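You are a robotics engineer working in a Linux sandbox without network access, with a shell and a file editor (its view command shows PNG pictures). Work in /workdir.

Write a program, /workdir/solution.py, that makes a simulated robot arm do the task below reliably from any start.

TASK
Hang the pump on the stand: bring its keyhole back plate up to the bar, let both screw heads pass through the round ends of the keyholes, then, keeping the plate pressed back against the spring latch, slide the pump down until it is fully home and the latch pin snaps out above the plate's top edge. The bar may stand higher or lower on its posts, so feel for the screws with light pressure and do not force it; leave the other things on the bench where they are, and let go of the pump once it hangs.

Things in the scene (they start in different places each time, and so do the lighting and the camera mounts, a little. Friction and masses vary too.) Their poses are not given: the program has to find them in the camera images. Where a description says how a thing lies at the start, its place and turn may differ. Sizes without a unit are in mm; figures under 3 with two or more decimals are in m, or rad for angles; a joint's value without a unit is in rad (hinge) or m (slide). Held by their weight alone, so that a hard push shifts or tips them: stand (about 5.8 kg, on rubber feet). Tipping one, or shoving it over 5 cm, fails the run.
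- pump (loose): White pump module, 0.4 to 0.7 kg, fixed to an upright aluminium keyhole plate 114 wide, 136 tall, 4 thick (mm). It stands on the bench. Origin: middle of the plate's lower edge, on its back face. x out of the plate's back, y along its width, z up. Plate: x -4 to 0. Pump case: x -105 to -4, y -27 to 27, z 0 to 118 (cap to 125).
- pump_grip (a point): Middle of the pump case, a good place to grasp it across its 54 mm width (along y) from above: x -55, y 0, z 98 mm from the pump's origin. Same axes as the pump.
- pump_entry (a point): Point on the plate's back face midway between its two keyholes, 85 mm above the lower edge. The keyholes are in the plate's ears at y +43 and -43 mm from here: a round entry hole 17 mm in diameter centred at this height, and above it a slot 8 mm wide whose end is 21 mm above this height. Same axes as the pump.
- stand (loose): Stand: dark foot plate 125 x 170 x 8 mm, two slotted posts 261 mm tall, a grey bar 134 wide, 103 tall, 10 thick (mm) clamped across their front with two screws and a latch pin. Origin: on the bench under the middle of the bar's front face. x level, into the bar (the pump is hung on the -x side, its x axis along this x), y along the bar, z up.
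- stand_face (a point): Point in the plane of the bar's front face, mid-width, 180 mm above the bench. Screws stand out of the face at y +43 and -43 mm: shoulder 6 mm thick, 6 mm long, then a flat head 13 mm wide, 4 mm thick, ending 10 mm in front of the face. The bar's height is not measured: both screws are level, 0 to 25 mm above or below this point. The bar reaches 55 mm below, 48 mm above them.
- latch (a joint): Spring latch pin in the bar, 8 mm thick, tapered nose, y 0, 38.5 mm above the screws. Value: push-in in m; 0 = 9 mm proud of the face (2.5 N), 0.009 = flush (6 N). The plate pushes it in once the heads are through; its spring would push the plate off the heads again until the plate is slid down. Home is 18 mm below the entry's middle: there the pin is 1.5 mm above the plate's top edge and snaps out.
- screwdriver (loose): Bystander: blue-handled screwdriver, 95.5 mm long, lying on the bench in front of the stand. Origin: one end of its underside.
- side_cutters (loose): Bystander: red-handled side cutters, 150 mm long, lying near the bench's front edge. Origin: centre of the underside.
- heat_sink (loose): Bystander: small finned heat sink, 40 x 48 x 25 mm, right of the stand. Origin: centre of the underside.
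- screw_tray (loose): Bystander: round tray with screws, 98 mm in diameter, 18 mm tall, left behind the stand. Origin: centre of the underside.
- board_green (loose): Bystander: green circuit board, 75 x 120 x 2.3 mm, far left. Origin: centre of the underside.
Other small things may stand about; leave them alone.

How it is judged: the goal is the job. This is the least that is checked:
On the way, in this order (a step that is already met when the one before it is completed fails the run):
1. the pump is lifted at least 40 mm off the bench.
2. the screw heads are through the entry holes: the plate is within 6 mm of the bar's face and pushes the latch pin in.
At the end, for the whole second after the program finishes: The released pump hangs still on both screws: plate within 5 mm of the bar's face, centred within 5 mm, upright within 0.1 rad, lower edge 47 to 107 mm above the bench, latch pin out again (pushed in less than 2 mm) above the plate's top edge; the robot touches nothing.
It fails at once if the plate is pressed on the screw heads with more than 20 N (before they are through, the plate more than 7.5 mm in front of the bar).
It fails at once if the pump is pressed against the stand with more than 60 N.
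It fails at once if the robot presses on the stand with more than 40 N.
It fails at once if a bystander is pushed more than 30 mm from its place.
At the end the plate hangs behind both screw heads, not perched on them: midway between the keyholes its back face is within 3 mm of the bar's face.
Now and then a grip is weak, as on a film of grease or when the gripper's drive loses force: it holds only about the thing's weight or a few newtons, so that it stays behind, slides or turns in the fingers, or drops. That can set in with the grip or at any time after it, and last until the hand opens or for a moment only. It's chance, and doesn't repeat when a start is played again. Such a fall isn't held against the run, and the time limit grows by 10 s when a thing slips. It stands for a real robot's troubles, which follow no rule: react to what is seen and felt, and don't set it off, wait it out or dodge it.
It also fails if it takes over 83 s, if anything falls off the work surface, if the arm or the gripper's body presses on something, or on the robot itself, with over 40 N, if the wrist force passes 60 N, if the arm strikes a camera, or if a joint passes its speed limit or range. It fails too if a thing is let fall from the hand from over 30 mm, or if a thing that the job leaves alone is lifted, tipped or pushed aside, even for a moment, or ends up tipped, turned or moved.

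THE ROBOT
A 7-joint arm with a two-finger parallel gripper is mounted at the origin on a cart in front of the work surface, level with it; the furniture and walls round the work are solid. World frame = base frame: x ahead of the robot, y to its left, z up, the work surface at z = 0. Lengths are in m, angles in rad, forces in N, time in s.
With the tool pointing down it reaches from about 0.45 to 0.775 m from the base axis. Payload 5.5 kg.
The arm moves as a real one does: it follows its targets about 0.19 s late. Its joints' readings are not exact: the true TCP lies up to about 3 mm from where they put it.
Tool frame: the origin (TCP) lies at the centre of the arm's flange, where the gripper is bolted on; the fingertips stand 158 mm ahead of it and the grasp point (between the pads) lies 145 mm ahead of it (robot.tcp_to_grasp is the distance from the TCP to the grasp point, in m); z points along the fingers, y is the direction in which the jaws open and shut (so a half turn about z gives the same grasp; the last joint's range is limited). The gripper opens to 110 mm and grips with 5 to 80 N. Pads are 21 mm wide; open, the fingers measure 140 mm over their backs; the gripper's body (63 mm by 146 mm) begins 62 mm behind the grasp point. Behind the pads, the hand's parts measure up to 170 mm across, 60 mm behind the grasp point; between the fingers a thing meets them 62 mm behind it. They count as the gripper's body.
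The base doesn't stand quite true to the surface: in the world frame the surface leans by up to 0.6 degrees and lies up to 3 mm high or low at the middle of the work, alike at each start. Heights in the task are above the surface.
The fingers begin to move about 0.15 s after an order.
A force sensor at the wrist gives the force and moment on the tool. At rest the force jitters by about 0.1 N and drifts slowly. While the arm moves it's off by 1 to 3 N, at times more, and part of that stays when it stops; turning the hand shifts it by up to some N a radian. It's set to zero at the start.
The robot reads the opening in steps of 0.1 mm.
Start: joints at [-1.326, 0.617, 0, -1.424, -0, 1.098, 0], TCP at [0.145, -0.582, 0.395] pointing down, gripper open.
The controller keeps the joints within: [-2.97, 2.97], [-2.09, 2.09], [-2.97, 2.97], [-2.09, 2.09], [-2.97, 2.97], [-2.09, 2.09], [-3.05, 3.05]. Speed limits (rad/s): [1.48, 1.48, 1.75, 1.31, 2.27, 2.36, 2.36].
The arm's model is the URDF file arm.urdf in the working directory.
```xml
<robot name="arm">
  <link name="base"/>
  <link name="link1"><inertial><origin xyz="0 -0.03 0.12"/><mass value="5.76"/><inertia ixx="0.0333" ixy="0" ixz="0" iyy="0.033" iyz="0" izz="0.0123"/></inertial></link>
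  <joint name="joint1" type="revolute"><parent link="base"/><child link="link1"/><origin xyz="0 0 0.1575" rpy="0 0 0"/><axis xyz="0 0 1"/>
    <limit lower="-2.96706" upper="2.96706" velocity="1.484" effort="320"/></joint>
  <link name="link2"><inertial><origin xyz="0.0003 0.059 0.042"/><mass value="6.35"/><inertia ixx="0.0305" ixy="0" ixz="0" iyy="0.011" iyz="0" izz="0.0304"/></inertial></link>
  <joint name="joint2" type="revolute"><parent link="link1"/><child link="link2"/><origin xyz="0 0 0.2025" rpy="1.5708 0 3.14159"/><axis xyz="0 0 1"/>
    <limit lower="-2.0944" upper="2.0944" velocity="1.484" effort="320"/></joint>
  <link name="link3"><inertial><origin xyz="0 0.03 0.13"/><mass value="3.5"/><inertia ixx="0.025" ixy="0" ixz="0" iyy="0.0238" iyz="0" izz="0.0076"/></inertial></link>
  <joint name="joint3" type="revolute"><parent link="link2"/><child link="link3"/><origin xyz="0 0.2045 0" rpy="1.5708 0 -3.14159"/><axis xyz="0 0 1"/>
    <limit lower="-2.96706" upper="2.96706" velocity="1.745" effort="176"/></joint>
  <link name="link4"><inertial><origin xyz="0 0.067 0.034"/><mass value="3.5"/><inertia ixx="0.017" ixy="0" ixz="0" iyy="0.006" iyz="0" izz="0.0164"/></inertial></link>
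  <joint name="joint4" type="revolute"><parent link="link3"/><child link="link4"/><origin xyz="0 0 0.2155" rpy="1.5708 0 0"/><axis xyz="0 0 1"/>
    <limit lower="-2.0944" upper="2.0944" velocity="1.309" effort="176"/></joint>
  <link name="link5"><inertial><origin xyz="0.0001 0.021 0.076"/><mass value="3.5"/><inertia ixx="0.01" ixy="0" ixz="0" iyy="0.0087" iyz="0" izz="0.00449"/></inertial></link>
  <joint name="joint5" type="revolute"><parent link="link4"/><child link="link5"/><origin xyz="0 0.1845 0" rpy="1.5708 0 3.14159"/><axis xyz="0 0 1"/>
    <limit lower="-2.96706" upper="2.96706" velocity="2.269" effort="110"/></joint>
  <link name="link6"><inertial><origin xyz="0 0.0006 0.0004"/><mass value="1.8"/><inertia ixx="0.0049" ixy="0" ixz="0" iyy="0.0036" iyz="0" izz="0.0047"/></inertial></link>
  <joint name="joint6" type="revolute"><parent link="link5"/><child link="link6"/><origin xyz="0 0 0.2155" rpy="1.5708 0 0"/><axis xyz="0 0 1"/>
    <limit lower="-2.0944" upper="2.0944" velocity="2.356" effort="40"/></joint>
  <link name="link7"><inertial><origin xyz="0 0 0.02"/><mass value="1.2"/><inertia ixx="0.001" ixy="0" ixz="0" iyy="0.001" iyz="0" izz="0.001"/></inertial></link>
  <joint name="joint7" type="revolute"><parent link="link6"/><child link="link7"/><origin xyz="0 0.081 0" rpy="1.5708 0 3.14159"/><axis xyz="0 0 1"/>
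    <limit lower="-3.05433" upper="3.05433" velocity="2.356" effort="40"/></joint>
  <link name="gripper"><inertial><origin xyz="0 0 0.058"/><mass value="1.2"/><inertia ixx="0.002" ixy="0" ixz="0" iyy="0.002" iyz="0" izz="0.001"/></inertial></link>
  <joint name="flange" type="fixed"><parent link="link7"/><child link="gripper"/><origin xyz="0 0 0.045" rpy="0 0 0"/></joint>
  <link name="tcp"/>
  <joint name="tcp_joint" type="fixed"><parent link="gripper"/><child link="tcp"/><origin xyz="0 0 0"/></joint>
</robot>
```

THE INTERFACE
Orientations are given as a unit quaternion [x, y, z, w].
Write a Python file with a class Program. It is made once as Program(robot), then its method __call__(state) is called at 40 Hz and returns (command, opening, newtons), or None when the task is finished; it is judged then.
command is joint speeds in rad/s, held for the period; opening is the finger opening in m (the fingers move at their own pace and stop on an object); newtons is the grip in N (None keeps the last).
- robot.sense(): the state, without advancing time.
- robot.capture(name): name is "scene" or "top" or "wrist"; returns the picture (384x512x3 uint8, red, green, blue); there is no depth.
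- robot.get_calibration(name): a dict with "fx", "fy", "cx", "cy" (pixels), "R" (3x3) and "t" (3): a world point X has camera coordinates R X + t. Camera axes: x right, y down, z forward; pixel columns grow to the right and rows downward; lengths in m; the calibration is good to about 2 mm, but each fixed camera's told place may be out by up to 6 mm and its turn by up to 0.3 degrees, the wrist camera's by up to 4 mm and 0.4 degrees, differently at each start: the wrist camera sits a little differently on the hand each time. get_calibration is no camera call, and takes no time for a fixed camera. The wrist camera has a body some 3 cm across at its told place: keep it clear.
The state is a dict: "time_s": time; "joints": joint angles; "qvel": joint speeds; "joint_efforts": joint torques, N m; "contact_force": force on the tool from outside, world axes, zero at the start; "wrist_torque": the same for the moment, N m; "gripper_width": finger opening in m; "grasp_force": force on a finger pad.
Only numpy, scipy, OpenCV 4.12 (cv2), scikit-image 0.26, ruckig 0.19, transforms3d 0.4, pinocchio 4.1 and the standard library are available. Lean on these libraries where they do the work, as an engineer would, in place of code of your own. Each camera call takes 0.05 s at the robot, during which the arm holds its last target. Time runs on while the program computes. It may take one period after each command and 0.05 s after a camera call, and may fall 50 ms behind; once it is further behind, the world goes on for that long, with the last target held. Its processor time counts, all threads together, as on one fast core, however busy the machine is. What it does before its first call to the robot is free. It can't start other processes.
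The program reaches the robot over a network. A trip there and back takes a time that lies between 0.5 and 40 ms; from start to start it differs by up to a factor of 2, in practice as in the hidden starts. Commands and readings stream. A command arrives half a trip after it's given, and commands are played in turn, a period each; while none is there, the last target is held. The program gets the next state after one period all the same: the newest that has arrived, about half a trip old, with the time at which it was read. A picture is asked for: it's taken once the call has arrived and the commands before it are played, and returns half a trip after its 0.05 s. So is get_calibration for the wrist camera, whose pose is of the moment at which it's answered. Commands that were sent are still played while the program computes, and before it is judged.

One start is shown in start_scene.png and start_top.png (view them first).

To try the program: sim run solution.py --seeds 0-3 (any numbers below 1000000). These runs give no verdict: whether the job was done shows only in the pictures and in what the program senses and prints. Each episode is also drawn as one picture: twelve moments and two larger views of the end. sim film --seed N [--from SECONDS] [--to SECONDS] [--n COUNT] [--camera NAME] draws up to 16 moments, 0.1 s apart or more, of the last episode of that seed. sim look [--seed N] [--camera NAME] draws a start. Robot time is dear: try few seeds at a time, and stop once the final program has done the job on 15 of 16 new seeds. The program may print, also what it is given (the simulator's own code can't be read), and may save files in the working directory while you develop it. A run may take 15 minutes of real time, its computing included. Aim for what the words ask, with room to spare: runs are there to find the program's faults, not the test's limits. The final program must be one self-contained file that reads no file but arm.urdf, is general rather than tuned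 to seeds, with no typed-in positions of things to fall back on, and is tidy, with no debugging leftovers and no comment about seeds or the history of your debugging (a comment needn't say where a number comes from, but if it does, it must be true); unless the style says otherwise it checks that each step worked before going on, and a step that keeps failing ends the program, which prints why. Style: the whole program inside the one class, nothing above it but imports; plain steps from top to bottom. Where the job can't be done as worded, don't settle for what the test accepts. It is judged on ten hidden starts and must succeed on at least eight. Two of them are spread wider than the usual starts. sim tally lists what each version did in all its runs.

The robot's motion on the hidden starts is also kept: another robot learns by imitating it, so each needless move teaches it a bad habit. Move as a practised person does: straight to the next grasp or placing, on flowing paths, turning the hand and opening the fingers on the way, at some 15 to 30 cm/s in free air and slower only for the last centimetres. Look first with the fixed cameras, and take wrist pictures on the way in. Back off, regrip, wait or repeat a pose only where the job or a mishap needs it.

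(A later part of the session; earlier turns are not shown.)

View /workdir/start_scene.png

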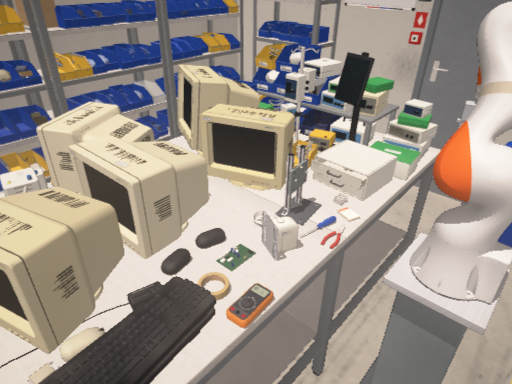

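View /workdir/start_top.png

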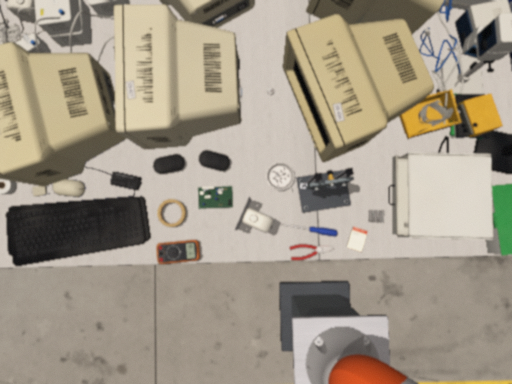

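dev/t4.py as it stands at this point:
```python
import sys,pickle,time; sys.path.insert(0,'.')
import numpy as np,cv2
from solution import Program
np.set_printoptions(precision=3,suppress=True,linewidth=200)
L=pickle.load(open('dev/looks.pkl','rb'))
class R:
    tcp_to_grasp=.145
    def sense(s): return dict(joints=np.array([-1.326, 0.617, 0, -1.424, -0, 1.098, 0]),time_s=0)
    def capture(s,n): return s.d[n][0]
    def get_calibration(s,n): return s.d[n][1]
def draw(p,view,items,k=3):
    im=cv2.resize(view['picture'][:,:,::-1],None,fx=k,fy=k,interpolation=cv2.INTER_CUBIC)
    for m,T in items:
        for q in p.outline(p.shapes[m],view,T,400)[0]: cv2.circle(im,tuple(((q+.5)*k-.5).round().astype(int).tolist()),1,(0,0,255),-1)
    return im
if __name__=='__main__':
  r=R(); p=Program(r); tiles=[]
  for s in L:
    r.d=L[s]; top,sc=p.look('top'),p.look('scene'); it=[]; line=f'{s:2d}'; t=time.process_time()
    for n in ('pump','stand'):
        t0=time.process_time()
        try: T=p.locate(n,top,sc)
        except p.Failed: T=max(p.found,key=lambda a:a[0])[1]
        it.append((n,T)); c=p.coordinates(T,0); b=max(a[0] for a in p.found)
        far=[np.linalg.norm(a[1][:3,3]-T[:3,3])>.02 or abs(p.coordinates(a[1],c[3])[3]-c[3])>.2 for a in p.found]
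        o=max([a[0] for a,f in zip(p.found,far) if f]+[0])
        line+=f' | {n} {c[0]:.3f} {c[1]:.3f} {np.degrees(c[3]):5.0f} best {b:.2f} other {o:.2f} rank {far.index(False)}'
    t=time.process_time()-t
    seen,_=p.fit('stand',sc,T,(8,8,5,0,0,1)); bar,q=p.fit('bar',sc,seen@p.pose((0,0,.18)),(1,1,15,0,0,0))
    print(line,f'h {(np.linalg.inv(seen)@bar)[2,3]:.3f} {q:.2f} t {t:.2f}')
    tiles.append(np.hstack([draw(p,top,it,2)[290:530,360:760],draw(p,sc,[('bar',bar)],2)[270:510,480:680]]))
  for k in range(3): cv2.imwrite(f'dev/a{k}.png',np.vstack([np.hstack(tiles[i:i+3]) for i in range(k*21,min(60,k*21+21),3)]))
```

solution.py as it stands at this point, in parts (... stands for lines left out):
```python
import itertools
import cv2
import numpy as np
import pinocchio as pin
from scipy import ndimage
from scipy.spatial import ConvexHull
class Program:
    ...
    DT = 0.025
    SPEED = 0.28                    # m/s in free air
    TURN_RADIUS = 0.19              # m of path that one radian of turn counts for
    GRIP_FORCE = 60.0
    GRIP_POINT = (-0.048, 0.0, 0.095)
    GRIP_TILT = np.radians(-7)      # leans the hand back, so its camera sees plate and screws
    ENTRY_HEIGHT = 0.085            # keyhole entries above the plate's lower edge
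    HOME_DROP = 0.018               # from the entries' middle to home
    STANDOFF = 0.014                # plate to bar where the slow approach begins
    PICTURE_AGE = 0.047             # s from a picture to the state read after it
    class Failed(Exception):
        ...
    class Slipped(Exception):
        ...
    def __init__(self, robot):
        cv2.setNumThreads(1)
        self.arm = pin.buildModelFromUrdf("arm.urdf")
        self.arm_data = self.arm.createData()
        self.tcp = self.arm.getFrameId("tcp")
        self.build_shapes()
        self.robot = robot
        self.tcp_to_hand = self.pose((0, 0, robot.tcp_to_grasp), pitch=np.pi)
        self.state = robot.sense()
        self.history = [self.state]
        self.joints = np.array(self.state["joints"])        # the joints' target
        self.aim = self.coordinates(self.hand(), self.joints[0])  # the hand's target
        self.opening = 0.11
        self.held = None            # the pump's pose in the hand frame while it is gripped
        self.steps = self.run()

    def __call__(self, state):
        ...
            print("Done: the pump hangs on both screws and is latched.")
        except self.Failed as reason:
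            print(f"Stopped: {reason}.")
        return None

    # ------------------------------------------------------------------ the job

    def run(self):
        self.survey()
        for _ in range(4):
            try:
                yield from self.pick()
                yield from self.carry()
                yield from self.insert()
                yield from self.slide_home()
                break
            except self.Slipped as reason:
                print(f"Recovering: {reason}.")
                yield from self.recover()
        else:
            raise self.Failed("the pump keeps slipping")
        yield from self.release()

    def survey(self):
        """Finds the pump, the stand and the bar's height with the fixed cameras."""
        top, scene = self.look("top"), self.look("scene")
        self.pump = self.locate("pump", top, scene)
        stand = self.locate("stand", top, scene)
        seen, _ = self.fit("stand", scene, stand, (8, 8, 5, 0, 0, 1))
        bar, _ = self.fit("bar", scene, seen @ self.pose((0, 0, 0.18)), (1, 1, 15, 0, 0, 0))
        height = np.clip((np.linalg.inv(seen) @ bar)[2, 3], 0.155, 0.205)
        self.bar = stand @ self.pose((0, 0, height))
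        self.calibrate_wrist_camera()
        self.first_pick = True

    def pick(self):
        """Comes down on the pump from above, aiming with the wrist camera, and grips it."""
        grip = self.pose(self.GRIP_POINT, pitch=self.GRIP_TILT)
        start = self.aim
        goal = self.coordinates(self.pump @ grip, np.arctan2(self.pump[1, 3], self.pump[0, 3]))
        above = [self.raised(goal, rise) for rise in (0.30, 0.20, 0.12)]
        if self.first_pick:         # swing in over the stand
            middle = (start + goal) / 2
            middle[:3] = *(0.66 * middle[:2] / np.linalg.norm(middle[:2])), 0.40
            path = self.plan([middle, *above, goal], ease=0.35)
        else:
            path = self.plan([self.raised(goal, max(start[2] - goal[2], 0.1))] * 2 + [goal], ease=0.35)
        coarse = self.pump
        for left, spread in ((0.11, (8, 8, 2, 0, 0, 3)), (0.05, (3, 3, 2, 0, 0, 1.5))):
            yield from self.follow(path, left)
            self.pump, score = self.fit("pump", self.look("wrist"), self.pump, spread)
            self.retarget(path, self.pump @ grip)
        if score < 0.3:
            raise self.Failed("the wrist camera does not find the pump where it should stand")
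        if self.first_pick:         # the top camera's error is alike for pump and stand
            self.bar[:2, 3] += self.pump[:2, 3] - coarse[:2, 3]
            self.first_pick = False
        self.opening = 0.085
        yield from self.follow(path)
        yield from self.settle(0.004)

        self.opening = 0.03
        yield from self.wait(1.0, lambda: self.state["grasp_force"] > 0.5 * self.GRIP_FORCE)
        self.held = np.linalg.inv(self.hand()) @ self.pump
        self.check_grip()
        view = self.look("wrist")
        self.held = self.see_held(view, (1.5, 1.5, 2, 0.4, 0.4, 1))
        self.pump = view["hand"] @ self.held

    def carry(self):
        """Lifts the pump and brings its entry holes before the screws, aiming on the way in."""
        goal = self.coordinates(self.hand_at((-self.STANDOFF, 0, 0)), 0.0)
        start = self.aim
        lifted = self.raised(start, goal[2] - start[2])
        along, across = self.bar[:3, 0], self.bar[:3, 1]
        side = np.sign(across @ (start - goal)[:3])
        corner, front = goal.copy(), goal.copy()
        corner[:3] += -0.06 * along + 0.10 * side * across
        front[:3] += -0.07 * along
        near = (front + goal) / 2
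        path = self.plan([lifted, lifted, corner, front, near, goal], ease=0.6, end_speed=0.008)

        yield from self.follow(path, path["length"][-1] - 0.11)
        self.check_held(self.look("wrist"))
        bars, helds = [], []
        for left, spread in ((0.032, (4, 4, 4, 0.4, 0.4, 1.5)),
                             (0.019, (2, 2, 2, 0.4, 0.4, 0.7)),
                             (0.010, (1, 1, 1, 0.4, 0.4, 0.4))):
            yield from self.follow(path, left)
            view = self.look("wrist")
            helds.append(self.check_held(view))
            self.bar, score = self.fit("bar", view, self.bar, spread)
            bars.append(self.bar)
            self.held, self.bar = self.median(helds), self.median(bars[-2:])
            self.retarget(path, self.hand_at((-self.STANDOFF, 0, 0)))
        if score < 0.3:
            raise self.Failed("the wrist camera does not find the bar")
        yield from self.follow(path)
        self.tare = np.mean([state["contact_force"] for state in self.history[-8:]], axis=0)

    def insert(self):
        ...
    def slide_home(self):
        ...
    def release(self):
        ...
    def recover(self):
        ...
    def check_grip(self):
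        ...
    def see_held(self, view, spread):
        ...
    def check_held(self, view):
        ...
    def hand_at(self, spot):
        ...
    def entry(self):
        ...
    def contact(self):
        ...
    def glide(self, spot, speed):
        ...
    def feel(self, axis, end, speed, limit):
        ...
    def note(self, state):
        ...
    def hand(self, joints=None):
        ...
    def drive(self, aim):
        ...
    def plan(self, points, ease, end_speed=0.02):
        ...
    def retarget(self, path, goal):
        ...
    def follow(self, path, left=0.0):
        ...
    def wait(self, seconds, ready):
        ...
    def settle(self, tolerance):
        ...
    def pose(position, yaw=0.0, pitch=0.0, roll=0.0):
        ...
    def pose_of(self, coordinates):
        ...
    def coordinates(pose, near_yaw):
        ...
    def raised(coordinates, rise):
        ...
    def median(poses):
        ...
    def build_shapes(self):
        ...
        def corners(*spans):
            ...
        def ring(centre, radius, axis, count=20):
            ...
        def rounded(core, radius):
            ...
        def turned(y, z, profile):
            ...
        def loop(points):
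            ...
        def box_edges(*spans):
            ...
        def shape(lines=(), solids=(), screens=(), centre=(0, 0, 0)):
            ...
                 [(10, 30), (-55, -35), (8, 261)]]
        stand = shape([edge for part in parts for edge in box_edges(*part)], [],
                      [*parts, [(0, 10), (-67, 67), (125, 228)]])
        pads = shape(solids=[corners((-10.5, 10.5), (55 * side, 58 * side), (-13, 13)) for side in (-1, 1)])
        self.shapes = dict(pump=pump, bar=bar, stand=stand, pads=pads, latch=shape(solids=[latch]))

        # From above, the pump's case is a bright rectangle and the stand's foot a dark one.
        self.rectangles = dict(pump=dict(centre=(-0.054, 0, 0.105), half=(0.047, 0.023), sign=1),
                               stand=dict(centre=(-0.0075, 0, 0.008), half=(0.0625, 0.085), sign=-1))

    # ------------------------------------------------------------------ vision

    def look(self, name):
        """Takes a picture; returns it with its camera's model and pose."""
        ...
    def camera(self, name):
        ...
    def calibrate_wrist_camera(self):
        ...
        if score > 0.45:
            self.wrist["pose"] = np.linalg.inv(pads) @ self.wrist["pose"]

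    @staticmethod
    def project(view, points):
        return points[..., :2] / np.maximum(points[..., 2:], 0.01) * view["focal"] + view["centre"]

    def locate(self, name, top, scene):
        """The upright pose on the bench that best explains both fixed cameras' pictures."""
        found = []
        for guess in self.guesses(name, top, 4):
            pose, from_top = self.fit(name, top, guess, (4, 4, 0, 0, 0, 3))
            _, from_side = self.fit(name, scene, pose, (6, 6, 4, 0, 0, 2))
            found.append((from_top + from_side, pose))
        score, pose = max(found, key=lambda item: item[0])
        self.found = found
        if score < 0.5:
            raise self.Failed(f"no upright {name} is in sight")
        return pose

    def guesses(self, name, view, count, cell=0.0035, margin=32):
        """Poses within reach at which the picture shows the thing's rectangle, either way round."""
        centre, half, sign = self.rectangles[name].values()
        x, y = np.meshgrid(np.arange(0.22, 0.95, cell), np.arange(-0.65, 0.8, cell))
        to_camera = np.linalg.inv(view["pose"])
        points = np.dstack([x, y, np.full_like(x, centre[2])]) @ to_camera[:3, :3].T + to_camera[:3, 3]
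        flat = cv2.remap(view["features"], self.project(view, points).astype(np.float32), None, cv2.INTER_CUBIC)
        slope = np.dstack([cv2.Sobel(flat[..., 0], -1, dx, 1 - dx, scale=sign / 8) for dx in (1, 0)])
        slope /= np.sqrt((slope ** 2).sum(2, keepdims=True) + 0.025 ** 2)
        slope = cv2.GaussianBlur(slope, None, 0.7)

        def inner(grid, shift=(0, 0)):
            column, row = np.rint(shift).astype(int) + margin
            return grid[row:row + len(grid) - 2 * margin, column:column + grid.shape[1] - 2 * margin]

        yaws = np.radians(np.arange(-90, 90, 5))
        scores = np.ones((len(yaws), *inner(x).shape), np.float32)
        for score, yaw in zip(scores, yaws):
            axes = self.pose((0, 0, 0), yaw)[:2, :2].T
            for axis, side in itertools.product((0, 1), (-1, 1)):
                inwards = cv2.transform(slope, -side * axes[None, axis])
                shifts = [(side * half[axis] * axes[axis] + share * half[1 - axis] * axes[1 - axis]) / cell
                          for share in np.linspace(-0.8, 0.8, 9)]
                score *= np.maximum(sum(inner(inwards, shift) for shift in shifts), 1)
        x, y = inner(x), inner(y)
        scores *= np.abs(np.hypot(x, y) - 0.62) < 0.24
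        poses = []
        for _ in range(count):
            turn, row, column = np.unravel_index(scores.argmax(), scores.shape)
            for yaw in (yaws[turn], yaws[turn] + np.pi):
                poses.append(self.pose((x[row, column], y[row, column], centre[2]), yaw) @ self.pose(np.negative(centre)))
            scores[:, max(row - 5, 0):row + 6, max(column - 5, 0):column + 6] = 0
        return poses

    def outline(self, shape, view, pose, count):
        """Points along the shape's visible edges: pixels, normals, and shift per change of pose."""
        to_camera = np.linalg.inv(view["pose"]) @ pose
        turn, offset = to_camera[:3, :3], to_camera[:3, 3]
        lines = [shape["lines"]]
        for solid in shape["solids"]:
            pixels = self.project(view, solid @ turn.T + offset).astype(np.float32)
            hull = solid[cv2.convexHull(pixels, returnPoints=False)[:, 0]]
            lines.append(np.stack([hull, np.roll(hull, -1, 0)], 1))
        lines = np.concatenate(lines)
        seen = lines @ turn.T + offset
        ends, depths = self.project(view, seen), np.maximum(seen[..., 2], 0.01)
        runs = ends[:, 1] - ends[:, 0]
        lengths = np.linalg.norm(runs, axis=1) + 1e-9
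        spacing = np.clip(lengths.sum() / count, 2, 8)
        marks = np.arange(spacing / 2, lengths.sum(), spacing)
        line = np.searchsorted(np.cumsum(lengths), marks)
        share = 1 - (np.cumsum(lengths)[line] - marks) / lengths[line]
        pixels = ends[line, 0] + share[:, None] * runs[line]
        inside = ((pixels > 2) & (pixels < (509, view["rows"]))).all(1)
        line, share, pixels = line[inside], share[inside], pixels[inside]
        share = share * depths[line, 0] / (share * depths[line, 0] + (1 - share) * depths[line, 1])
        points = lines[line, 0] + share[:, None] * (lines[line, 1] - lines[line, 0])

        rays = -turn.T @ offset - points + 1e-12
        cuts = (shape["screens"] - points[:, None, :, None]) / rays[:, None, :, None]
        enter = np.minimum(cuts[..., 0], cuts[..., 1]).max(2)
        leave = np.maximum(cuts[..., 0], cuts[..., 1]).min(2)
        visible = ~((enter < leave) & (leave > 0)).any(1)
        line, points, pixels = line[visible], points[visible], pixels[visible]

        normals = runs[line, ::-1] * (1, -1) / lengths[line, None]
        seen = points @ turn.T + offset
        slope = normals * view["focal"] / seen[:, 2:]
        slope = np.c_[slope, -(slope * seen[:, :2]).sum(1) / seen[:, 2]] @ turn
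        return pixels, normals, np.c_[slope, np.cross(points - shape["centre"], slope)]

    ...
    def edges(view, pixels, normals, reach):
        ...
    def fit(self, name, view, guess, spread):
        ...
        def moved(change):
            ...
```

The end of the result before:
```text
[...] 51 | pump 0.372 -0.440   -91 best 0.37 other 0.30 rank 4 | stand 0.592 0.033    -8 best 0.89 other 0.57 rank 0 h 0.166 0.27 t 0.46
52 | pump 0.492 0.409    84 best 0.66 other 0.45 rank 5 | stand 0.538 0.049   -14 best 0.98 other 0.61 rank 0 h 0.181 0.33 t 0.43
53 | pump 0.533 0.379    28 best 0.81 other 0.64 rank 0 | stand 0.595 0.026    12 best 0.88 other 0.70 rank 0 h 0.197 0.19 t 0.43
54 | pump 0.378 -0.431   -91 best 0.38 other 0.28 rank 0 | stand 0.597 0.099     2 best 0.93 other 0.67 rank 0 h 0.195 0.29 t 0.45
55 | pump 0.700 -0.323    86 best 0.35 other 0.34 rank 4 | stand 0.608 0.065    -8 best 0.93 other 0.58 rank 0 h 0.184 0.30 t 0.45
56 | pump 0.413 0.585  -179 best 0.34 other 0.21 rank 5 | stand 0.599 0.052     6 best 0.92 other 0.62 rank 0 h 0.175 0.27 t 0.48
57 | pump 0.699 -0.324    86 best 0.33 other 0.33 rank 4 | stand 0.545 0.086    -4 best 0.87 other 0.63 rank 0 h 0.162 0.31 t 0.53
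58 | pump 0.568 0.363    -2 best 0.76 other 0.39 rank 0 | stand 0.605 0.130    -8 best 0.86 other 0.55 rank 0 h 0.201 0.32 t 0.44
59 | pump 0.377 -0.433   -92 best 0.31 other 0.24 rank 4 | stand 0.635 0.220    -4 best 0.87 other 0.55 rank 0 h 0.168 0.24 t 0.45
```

```bash
cd /workdir; cat > dev/t6.py <<'E'
from t4 import *
r=R(); p=Program(r); G={}; tiles=[]
for s in L:
    r.d=L[s]; top,sc=p.look('top'),p.look('scene'); F=[]
    gs=[g for g in p.guesses('pump',top,70) if .12<g[1,3]<.52 and g[0,3]<.62][:16]
    for g in gs:
        T,a=p.fit('pump',top,g,(5,5,0,0,0,4)); _,b=p.fit('pump',sc,T,(8,8,4,0,0,2)); F.append((a+b,T,a,b))
    q,T,a,b=max(F,key=lambda a:a[0]); G[s]=T
    x,y=np.meshgrid(np.arange(-.13,.03,.001),np.arange(-.07,.07,.001)); C=np.linalg.inv(top['pose'])@T
    im=cv2.remap(top['picture'],p.project(top,np.dstack([x,y,x*0+.105])@C[:3,:3].T+C[:3,3]).astype(np.float32),None,cv2.INTER_CUBIC)[:,:,::-1].copy()
    tiles.append(im.copy()); cv2.putText(tiles[-1],f'{s} {a:.2f} {b:.2f}',(2,12),0,.45,(0,0,255))
pickle.dump(G,open('dev/gt.pkl','wb'))
cv2.imwrite('dev/a.png',np.vstack([np.hstack(tiles[i:i+10]) for i in range(0,60,10)]))
m=np.median(tiles,0).mean(2); print(m[70,::2].round()); print(m[::2,50].round())
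E
OMP_NUM_THREADS=1 python dev/t6.py
```

View /workdir/dev/a.png

```text
[198. 198. 199. 199. 198. 198. 196. 195. 193. 191. 189. 187. 182. 176. 170. 159. 154. 161. 174. 186. 194. 200. 206. 208. 212. 215. 217. 218. 219. 221. 223. 224. 225. 225. 225. 225. 223. 219. 215.
 210. 209. 212. 216. 220. 223. 224. 223. 219. 215. 210. 206. 208. 212. 217. 222. 222. 220. 217. 210. 200. 185. 165. 133. 114. 104. 106. 115. 139. 159. 170. 178. 182. 185. 188. 189. 191. 193. 194.
 194. 194.]
[199. 200. 200. 200. 200. 199. 198. 199. 199. 198. 198. 197. 195. 190. 188. 187. 184. 180. 176. 166. 154. 158. 170. 175. 183. 194. 201. 208. 213. 214. 215. 216. 216. 215. 215. 215. 215. 215. 215.
 215. 214. 214. 212. 210. 205. 198. 188. 184. 178. 176. 179. 184. 189. 192. 193. 195. 197. 198. 198. 199. 200. 199. 198. 198. 199. 198. 197. 197. 196. 196.]
```

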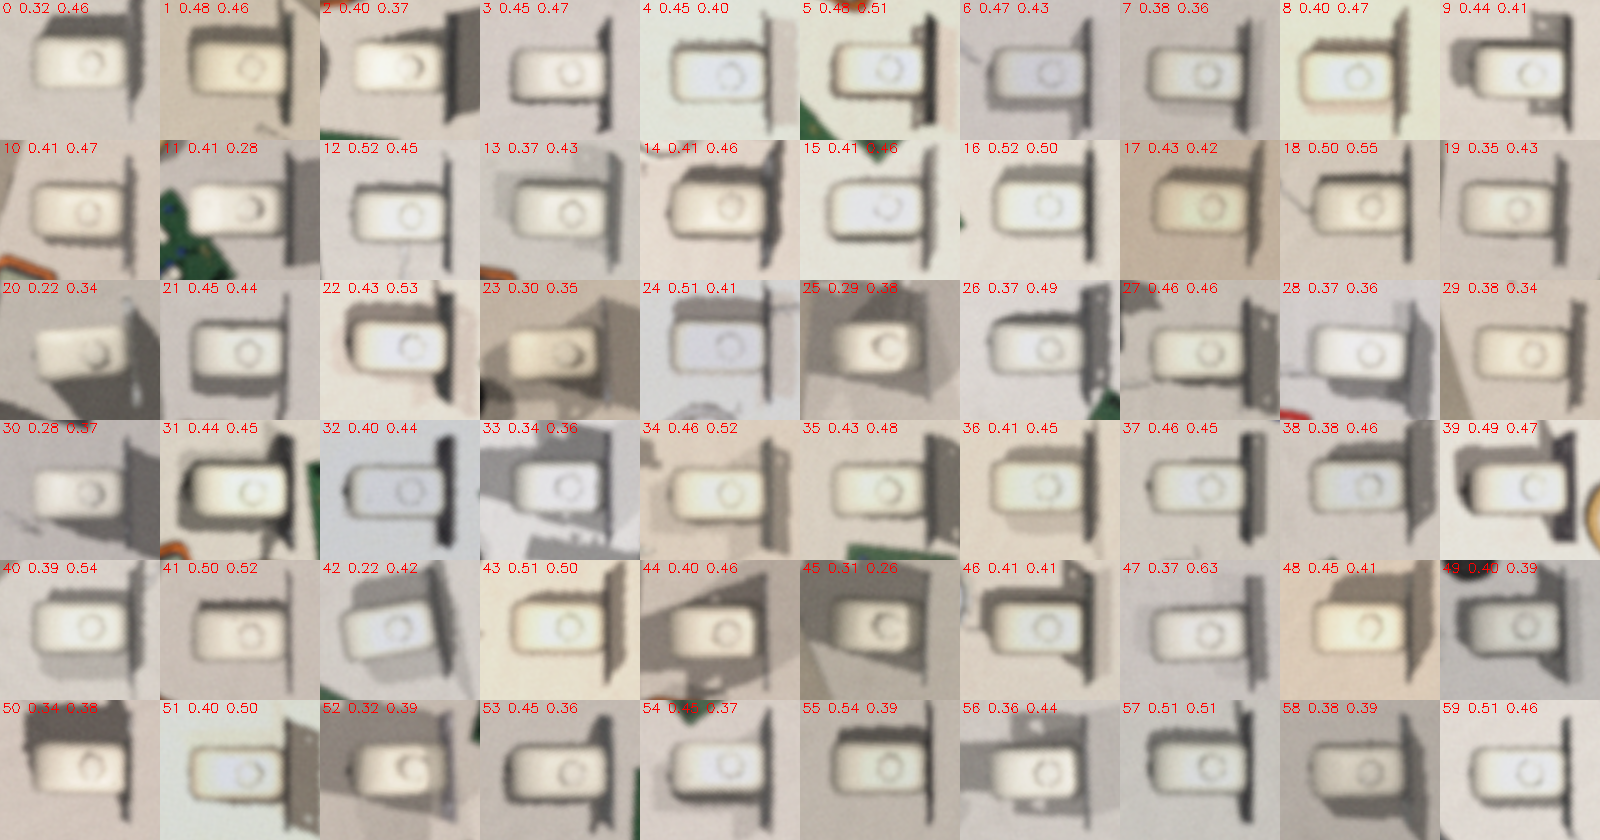

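```bash
cd /workdir; sed -i 's/centre=(-0.054, 0, 0.105), half=(0.047, 0.023)/centre=(-0.051, 0, 0.105), half=(0.043, 0.0235)/; s/fit(name, scene, pose, (6, 6, 4, 0, 0, 2))/fit(name, scene, pose, (8, 8, 4, 0, 0, 2))/' solution.py
python - <<'E'
s=open('dev/t4.py').read()
s=s.replace("""        line+=f' | {n}""","""        if n=='pump': g=p.coordinates(pickle.load(open('dev/gt.pkl','rb'))[s],c[3])-c; line+=f' d {np.hypot(*g[:2])*1e3:4.1f} {np.degrees(g[3]):5.1f}'
        line+=f' | {n}""")
open('dev/t4.py','w').write(s)
E
OMP_NUM_THREADS=1 python dev/t4.py | cut -c1-76
```

```text
 0 d  1.0   0.5 | pump 0.545 0.371   -30 best 0.77 other 0.36 rank 0 | stand
 1 d  0.6  -0.7 | pump 0.408 0.247  -129 best 0.95 other 0.57 rank 1 | stand
 2 d  0.0   0.2 | pump 0.508 0.380   -80 best 0.78 other 0.47 rank 0 | stand
 3 d  1.2  -0.3 | pump 0.420 0.292  -163 best 0.91 other 0.46 rank 1 | stand
 4 d  1.4  -1.0 | pump 0.503 0.335    -9 best 0.86 other 0.45 rank 4 | stand
 5 d  3.1   1.6 | pump 0.453 0.377  -112 best 0.97 other 0.43 rank 1 | stand
 6 d  0.4  -0.0 | pump 0.493 0.314    56 best 0.91 other 0.53 rank 2 | stand
 7 d  1.6   0.5 | pump 0.464 0.314  -138 best 0.74 other 0.47 rank 1 | stand
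 8 d  1.3  -0.4 | pump 0.509 0.345   -15 best 0.87 other 0.49 rank 0 | stand
 9 d  1.3  -1.2 | pump 0.517 0.382     2 best 0.86 other 0.45 rank 0 | stand
10 d  0.4  -0.3 | pump 0.477 0.377   -16 best 0.87 other 0.52 rank 0 | stand
11 d  0.5  -0.1 | pump 0.462 0.354  -130 best 0.72 other 0.50 rank 1 | stand
12 d  8.8   0.6 | pump 0.411 0.260   177 best 0.95 other 0.51 rank 3 | stand
13 d  1.3   1.4 | pump 0.512 0.396    -5 best 0.81 other 0.43 rank 0 | stand
14 d  1.4  -1.1 | pump 0.560 0.365    95 best 0.80 other 0.48 rank 1 | stand
15 d  0.4   0.2 | pump 0.487 0.417   151 best 0.87 other 0.47 rank 1 | stand
16 d  1.9   1.6 | pump 0.484 0.329  -122 best 0.98 other 0.47 rank 1 | stand
17 d 12.2  -3.3 | pump 0.476 0.258  -105 best 0.84 other 0.60 rank 1 | stand
18 d  0.4  -0.4 | pump 0.525 0.280    47 best 1.04 other 0.54 rank 4 | stand
19 d  2.2  -1.2 | pump 0.483 0.343    -5 best 0.77 other 0.41 rank 2 | stand
20 d  5.0   5.5 | pump 0.537 0.330     9 best 0.59 other 0.49 rank 0 | stand
21 d  1.4   1.2 | pump 0.488 0.388     2 best 0.90 other 0.42 rank 0 | stand
22 d  1.7  -1.6 | pump 0.557 0.414    46 best 0.93 other 0.62 rank 0 | stand
23 d  1.9   1.4 | pump 0.511 0.266  -124 best 0.67 other 0.48 rank 1 | stand
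24 d  0.6   0.2 | pump 0.518 0.226  -100 best 0.90 other 0.51 rank 3 | stand
25 d  4.8   3.5 | pump 0.475 0.286    -9 best 0.68 other 0.44 rank 0 | stand
26 d  6.3   0.9 | pump 0.566 0.349    -8 best 0.82 other 0.47 rank 0 | stand
27 d  0.9   1.0 | pump 0.483 0.322    88 best 0.94 other 0.49 rank 0 | stand
28 d  2.9  -3.0 | pump 0.449 0.277    94 best 0.76 other 0.49 rank 1 | stand
29 d  9.8  -5.0 | pump 0.463 0.308    22 best 0.72 other 0.53 rank 4 | stand
30 d  0.4   0.2 | pump 0.489 0.306    75 best 0.67 other 0.46 rank 0 | stand
31 d  0.2   0.0 | pump 0.541 0.459    24 best 0.88 other 0.50 rank 0 | stand
32 d  0.4   1.3 | pump 0.559 0.393    53 best 0.83 other 0.40 rank 2 | stand
33 d  2.3  -0.4 | pump 0.541 0.264  -106 best 0.68 other 0.43 rank 3 | stand
34 d  1.2  -1.0 | pump 0.491 0.355    93 best 0.96 other 0.47 rank 1 | stand
35 d  0.3  -0.1 | pump 0.526 0.374   -80 best 0.90 other 0.42 rank 0 | stand
36 d  0.5  -0.8 | pump 0.493 0.319  -116 best 0.84 other 0.59 rank 1 | stand
37 d  1.4  -1.2 | pump 0.515 0.177   -89 best 0.90 other 0.45 rank 2 | stand
38 d  1.9   1.7 | pump 0.521 0.327   -51 best 0.84 other 0.49 rank 2 | stand
39 d  0.2  -0.3 | pump 0.509 0.484    92 best 0.96 other 0.55 rank 1 | stand
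40 d  2.6   2.6 | pump 0.471 0.265   -48 best 0.88 other 0.50 rank 0 | stand
41 d  0.9   0.9 | pump 0.492 0.349   -23 best 1.02 other 0.42 rank 0 | stand
42 d 13.2  10.3 | pump 0.494 0.319  -100 best 0.72 other 0.47 rank 1 | stand
43 d  0.4   0.2 | pump 0.476 0.317    75 best 1.00 other 0.56 rank 0 | stand
44 d  0.6  -0.3 | pump 0.484 0.387    -1 best 0.86 other 0.38 rank 0 | stand
45 d  4.2  -1.2 | pump 0.469 0.331    24 best 0.55 other 0.40 rank 0 | stand
46 d  0.2  -0.0 | pump 0.516 0.249   179 best 0.82 other 0.46 rank 1 | stand
47 d  8.1  -0.5 | pump 0.509 0.298   -51 best 0.96 other 0.48 rank 0 | stand
48 d  0.5   0.1 | pump 0.513 0.280  -130 best 0.88 other 0.55 rank 1 | stand
49 d  0.8   0.3 | pump 0.506 0.354   155 best 0.79 other 0.41 rank 1 | stand
50 d  1.5  -1.5 | pump 0.540 0.282    23 best 0.75 other 0.46 rank 0 | stand
51 d  1.1   0.4 | pump 0.506 0.282   -50 best 0.88 other 0.49 rank 6 | stand
52 d  4.4   4.4 | pump 0.499 0.408    77 best 0.71 other 0.46 rank 0 | stand
53 d  1.3   1.3 | pump 0.534 0.378    26 best 0.80 other 0.59 rank 0 | stand
54 d  0.3   0.1 | pump 0.477 0.451   145 best 0.84 other 0.45 rank 1 | stand
55 d  1.3   1.1 | pump 0.481 0.308   -98 best 0.96 other 0.52 rank 1 | stand
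56 d  2.1   1.7 | pump 0.521 0.349   -34 best 0.78 other 0.42 rank 0 | stand
57 d  0.1  -0.2 | pump 0.510 0.354    73 best 1.02 other 0.54 rank 0 | stand
58 d  0.5  -0.3 | pump 0.568 0.363    -2 best 0.76 other 0.42 rank 0 | stand
59 d  0.7   0.6 | pump 0.422 0.238  -144 best 0.99 other 0.65 rank 1 | stand
```

```bash
cd /workdir; python - <<'E'
s=open('solution.py').read()
def rep(a,b):
    global s
    assert a in s,a
    s=s.replace(a,b)
def between(a,b,new):
    global s
    i=s.index(a); j=s.index(b,i); s=s[:i]+new+s[j:]
between("    def locate(","    def guesses(",'''    def locate(self, name, top, scene):
        """The upright pose on the bench that best explains both fixed cameras' pictures."""
        found = []
        for either_way in itertools.islice(self.guesses(name, top), 12):
            for guess in either_way:
                pose, from_top = self.fit(name, top, guess, (4, 4, 0, 0, 0, 3))
                _, from_side = self.fit(name, scene, pose, (8, 8, 4, 0, 0, 2))
                found.append((from_top + from_side, pose))
            score, pose = max(found, key=lambda item: item[0])
            if score > 0.72:
                break
        self.found = found
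        if score < 0.5:
            raise self.Failed(f"no upright {name} is in sight")
        return pose

''')
rep("def guesses(self, name, view, count, cell","def guesses(self, name, view, cell")
rep("+ 0.025 ** 2)","+ 0.015 ** 2)")
between("        poses = []\n        for _ in range(count):","    def outline(",'''        while True:
            turn, row, column = np.unravel_index(scores.argmax(), scores.shape)
            place = (x[row, column], y[row, column], centre[2])
            yield [self.pose(place, yaws[turn] + flip) @ self.pose(np.negative(centre)) for flip in (0, np.pi)]
            scores[:, max(row - 5, 0):row + 6, max(column - 5, 0):column + 6] = 0

''')
between("    def run(self):","    def carry(self):",'''    def run(self):
        self.survey()
        path = yield from self.swing_in()
        for _ in range(4):
            try:
                yield from self.pick(path)
                yield from self.carry()
                yield from self.insert()
                yield from self.slide_home()
                break
            except self.Slipped as reason:
                print(f"Recovering: {reason}.")
                path = yield from self.recover()
        else:
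            raise self.Failed("the pump keeps slipping")
        yield from self.release()

    def survey(self):
        """Finds the pump, the stand and the bar's height with the fixed cameras."""
        top, scene = self.look("top"), self.look("scene")
        self.pump = self.locate("pump", top, scene)
        self.stand = self.locate("stand", top, scene)
        seen, _ = self.fit("stand", scene, self.stand, (8, 8, 5, 0, 0, 1))
        bar, _ = self.fit("bar", scene, seen @ self.pose((0, 0, 0.18)), (1, 1, 15, 0, 0, 0))
        height = np.clip((np.linalg.inv(seen) @ bar)[2, 3], 0.155, 0.205)
        self.bar = self.stand @ self.pose((0, 0, height))
        self.calibrate_wrist_camera()

    def swing_in(self):
        """Starts on the path to the pump, and looks at the stand while passing over it."""
        goal = self.coordinates(self.pump @ self.grip, np.arctan2(self.pump[1, 3], self.pump[0, 3]))
        middle = (self.aim + goal) / 2
        middle[:3] = *(0.66 * middle[:2] / np.linalg.norm(middle[:2])), 0.40
        path = self.plan([middle, *(self.raised(goal, rise) for rise in (0.30, 0.20, 0.12, 0))], ease=0.35)
        nearest = np.linalg.norm(path["points"][:, :2] - self.stand[:2, 3], axis=1).argmin()
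        yield from self.follow(path, max(path["length"][-1] - path["length"][nearest] - 0.05, 0.2))
        view = self.look("wrist")
        stand, score = self.fit("stand", view, self.stand, (7, 7, 2, 0, 0, 1.5))
        if score > 0.35:
            self.bar = stand @ np.linalg.inv(self.stand) @ self.bar
        return path

    def pick(self, path):
        """Comes down the path to the pump, aiming with the wrist camera, and grips it."""
        for left, spread in ((0.11, (9, 9, 2, 0, 0, 4)), (0.05, (3, 3, 2, 0, 0, 1.5))):
            yield from self.follow(path, left)
            self.pump, score = self.fit("pump", self.look("wrist"), self.pump, spread)
            self.retarget(path, self.pump @ self.grip)
        if score < 0.3:
            raise self.Failed("the wrist camera does not find the pump where it should stand")
        self.opening = 0.085
        yield from self.follow(path)
        yield from self.settle(0.004)

        self.opening = 0.03
        yield from self.wait(1.0, lambda: self.state["grasp_force"] > 0.5 * self.GRIP_FORCE)
        self.held = np.linalg.inv(self.hand()) @ self.pump
        self.check_grip()
        view = self.look("wrist")
        self.held = self.see_held(view, (1.5, 1.5, 2, 0.4, 0.4, 1))
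        self.pump = view["hand"] @ self.held

''')
rep("        self.robot = robot\n","        self.grip = self.pose(self.GRIP_POINT, pitch=self.GRIP_TILT)\n        self.robot = robot\n")
open('solution.py','w').write(s)
E
OMP_NUM_THREADS=1 python dev/t4.py | awk '{print $1,$3,$4,$11,$13,$15,$22,$24,$26,$NF}' | column -c 200
cat > dev/mock.py <<'E'
import sys; sys.path.insert(0,'.')
import numpy as np, pinocchio as pin
from solution import Program
np.set_printoptions(precision=3,suppress=True,linewidth=200)
class R:
    tcp_to_grasp=.145
    def sense(s): return dict(joints=np.array([-1.326, 0.617, 0, -1.424, -0, 1.098, 0]),time_s=0,gripper_width=.054,grasp_force=60,contact_force=np.zeros(3))
class M(Program):
    def survey(s): pass
    def look(s,n): return dict(hand=s.hand())
    def fit(s,n,v,g,sp): return g,.6
    def insert(s): raise s.Failed('end'); yield
    def build_shapes(s): pass
def box(*sp):
    import itertools
    return np.array(list(itertools.product(*[np.linspace(a,b,max(2,int((b-a)/12))) for a,b in sp])))/1e3
hand=np.r_[box((-12,12),(-70,70),(-13,62)),box((-32,32),(-85,85),(60,145)),box((60,91),(-27,3),(109,139))]
pump=np.r_[box((-4,0),(-57,57),(0,136)),box((-105,-4),(-27,27),(0,125))]
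def dist(P,h):
    B=np.array([[(-.07,.055),(-.085,.085),(0,.012)],[(.01,.03),(-.055,.055),(0,.261)],[(-.01,.01),(-.067,.067),(h-.055,h+.048)]])
    return np.linalg.norm(np.maximum(np.maximum(B[None,:,:,0]-P[:,None],P[:,None]-B[None,:,:,1]),0),axis=2).min()
rng=np.random.default_rng(1); import io,contextlib
for k in range(int(sys.argv[1])):
    while 1:
        S=(rng.uniform(.52,.67),rng.uniform(-.07,.24),np.radians(rng.uniform(-22,22)),rng.uniform(.155,.205))
        P=(rng.uniform(.43,.56),rng.uniform(.2,.47),rng.uniform(-np.pi,np.pi))
        if k%3==0: P=(P[0],P[1],np.arctan2(P[1],P[0])+np.pi+rng.uniform(-.2,.2))
        if np.hypot(P[0]-S[0],P[1]-S[1])>.19 and P[1]-S[1]>.13: break
    r=R(); p=M(r); p.stand=p.pose((*S[:2],0),S[2]); p.bar=p.stand@p.pose((0,0,S[3])); p.pump=p.pose((*P[:2],0),P[2])@p.pose((.05,0,0))
    st=r.sense(); q=st['joints'].copy(); Q=[q.copy()]*4; err=0; d1=d2=1; vm=0; qm=np.zeros(7); n=0; Si=np.linalg.inv(p.stand)
    with contextlib.redirect_stdout(io.StringIO()):
      while True:
        c=p(st)
        if c is None: break
        n+=1; Q.append(Q[-1]+c[0]*.025); q=q+(Q[-4]-q)*.2; st=dict(st,joints=q,time_s=n*.025)
        err=max(err,np.abs(p.hand(p.joints)-p.pose_of(p.aim)).max()); vm=max(vm,(abs(c[0])/p.arm.velocityLimit).max()); qm=np.maximum(qm,abs(q))
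        if n%3==0:
            H=Si@p.hand(q); d=dist(hand@H[:3,:3].T+H[:3,3],S[3])
            if p.held is None: d1=min(d1,d)
            elif abs(p.entry()[1])>.01:
                H=H@p.held; d2=min(d2,d,dist(pump@H[:3,:3].T+H[:3,3],S[3]))
    if k<4 or err>.002 or min(d1,d2)<.02 or vm>.84: print(np.array(S),np.array(P),f't {n*.025:.1f} err {err:.4f} d {d1:.3f} {d2:.3f} v {vm:.2f}',qm[[2,3,5,6]])
E
OMP_NUM_THREADS=1 python dev/mock.py 150
```

```text
[ 0.602 -0.061  0.195  0.182] [0.473 0.413 3.841] t 11.7 err 0.0000 d 0.100 0.024 v 0.35 [0.576 1.923 1.347 2.891]
[ 0.54   0.055 -0.228  0.168] [ 0.528  0.276 -0.093] t 7.9 err 0.0000 d 0.049 0.031 v 0.55 [0.181 2.02  1.131 0.731]
[ 0.597 -0.034  0.095  0.194] [ 0.51   0.448 -2.893] t 11.4 err 0.0000 d 0.088 0.026 v 0.39 [0.308 1.919 1.391 2.689]
[ 0.599  0.072 -0.336  0.187] [0.541 0.36  3.865] t 9.0 err 0.0000 d 0.073 0.038 v 0.56 [0.446 1.804 1.38  2.887]
[0.596 0.088 0.194 0.162] [0.537 0.384 1.804] t 9.4 err 0.0000 d 0.067 0.013 v 0.44 [0.231 1.904 1.176 1.277]
[ 0.536  0.126 -0.092  0.191] [0.515 0.316 2.308] t 9.6 err 0.0000 d 0.051 0.015 v 0.57 [0.315 1.988 1.197 1.861]
[0.523 0.083 0.362 0.169] [0.527 0.32  3.848] t 9.3 err 0.0381 d 0.056 0.005 v 0.73 [0.398 2.069 1.339 2.875]
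[0.523 0.024 0.383 0.168] [0.54  0.364 1.923] t 9.6 err 0.0440 d 0.075 0.000 v 0.54 [0.224 2.069 1.186 1.431]
[ 0.539 -0.001  0.048  0.174] [0.533 0.363 3.833] t 9.5 err 0.0085 d 0.076 0.033 v 0.68 [0.495 2.069 1.374 2.906]
[ 0.527 -0.016 -0.237  0.182] [0.489 0.458 2.854] t 11.0 err 0.0168 d 0.076 0.031 v 0.43 [0.347 2.069 1.306 2.167]
[ 0.523 -0.045 -0.218  0.176] [ 0.49   0.439 -1.152] t 9.2 err 0.0360 d 0.071 0.024 v 0.59 [0.166 2.069 1.28  2.019]
[ 0.523  0.186 -0.336  0.16 ] [0.555 0.403 3.623] t 11.3 err 0.0000 d 0.037 0.019 v 0.61 [0.444 1.904 1.436 2.855]
[ 0.538 -0.035 -0.026  0.16 ] [ 0.512  0.366 -2.94 ] t 11.0 err 0.0255 d 0.077 0.016 v 0.41 [0.346 2.069 1.328 2.716]
[0.528 0.05  0.046 0.186] [0.463 0.308 2.809] t 10.1 err 0.0252 d 0.069 0.021 v 0.49 [0.311 2.069 1.213 2.3  ]
[0.561 0.109 0.235 0.168] [0.467 0.423 3.728] t 11.2 err 0.0000 d 0.078 0.018 v 0.45 [0.419 1.995 1.341 2.833]
[0.535 0.078 0.107 0.174] [0.558 0.31  3.773] t 9.2 err 0.0000 d 0.054 0.017 v 0.65 [0.451 2.059 1.369 2.891]
[0.574 0.102 0.327 0.155] [0.451 0.394 3.775] t 11.1 err 0.0000 d 0.086 0.017 v 0.43 [0.48  1.977 1.309 2.855]
[ 0.532  0.131 -0.101  0.183] [0.548 0.433 2.649] t 10.5 err 0.0000 d 0.071 0.016 v 0.50 [0.342 1.991 1.339 2.051]
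[ 0.521 -0.004  0.2    0.163] [0.456 0.277 0.687] t 8.3 err 0.0868 d 0.062 0.000 v 0.40 [0.225 2.069 1.112 0.337]
[0.521 0.089 0.174 0.193] [0.522 0.439 4.01 ] t 9.7 err 0.0143 d 0.076 0.028 v 0.66 [0.417 2.069 1.424 2.876]
[0.558 0.019 0.185 0.198] [0.542 0.3   1.317] t 8.9 err 0.0000 d 0.062 0.004 v 0.42 [0.215 2.009 1.137 0.893]
[0.558 0.    0.373 0.2  ] [0.499 0.216 0.658] t 8.1 err 0.0000 d 0.041 0.000 v 0.40 [0.211 2.017 1.123 0.539]
[0.523 0.198 0.355 0.182] [0.556 0.39  0.284] t 8.5 err 0.0000 d 0.034 0.000 v 0.69 [0.188 1.998 1.153 0.441]
[ 0.551  0.081 -0.013  0.203] [0.528 0.324 3.62 ] t 11.0 err 0.0000 d 0.048 0.015 v 0.55 [0.51  1.988 1.344 2.865]
[0.575 0.186 0.348 0.196] [0.489 0.424 1.446] t 9.1 err 0.0000 d 0.051 0.012 v 0.42 [0.225 1.875 1.127 0.799]
[ 0.543 -0.038  0.271  0.185] [ 0.557  0.318 -2.015] t 9.2 err 0.0000 d 0.077 0.020 v 0.75 [0.223 2.06  1.34  2.61 ]
[ 0.55  -0.065  0.106  0.171] [ 0.46   0.254 -0.175] t 8.1 err 0.0150 d 0.094 0.034 v 0.46 [0.206 2.069 1.117 0.891]
[ 0.6   -0.064  0.343  0.163] [0.502 0.384 1.799] t 9.8 err 0.0000 d 0.089 0.013 v 0.42 [0.227 1.938 1.148 1.247]
[0.601 0.128 0.251 0.187] [ 0.517  0.431 -2.68 ] t 11.2 err 0.0000 d 0.079 0.015 v 0.46 [0.331 1.854 1.402 2.803]
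[ 0.552 -0.049  0.181  0.203] [0.519 0.445 2.327] t 10.6 err 0.0000 d 0.078 0.014 v 0.51 [0.246 2.026 1.258 1.707]
bash: column: command not found
```

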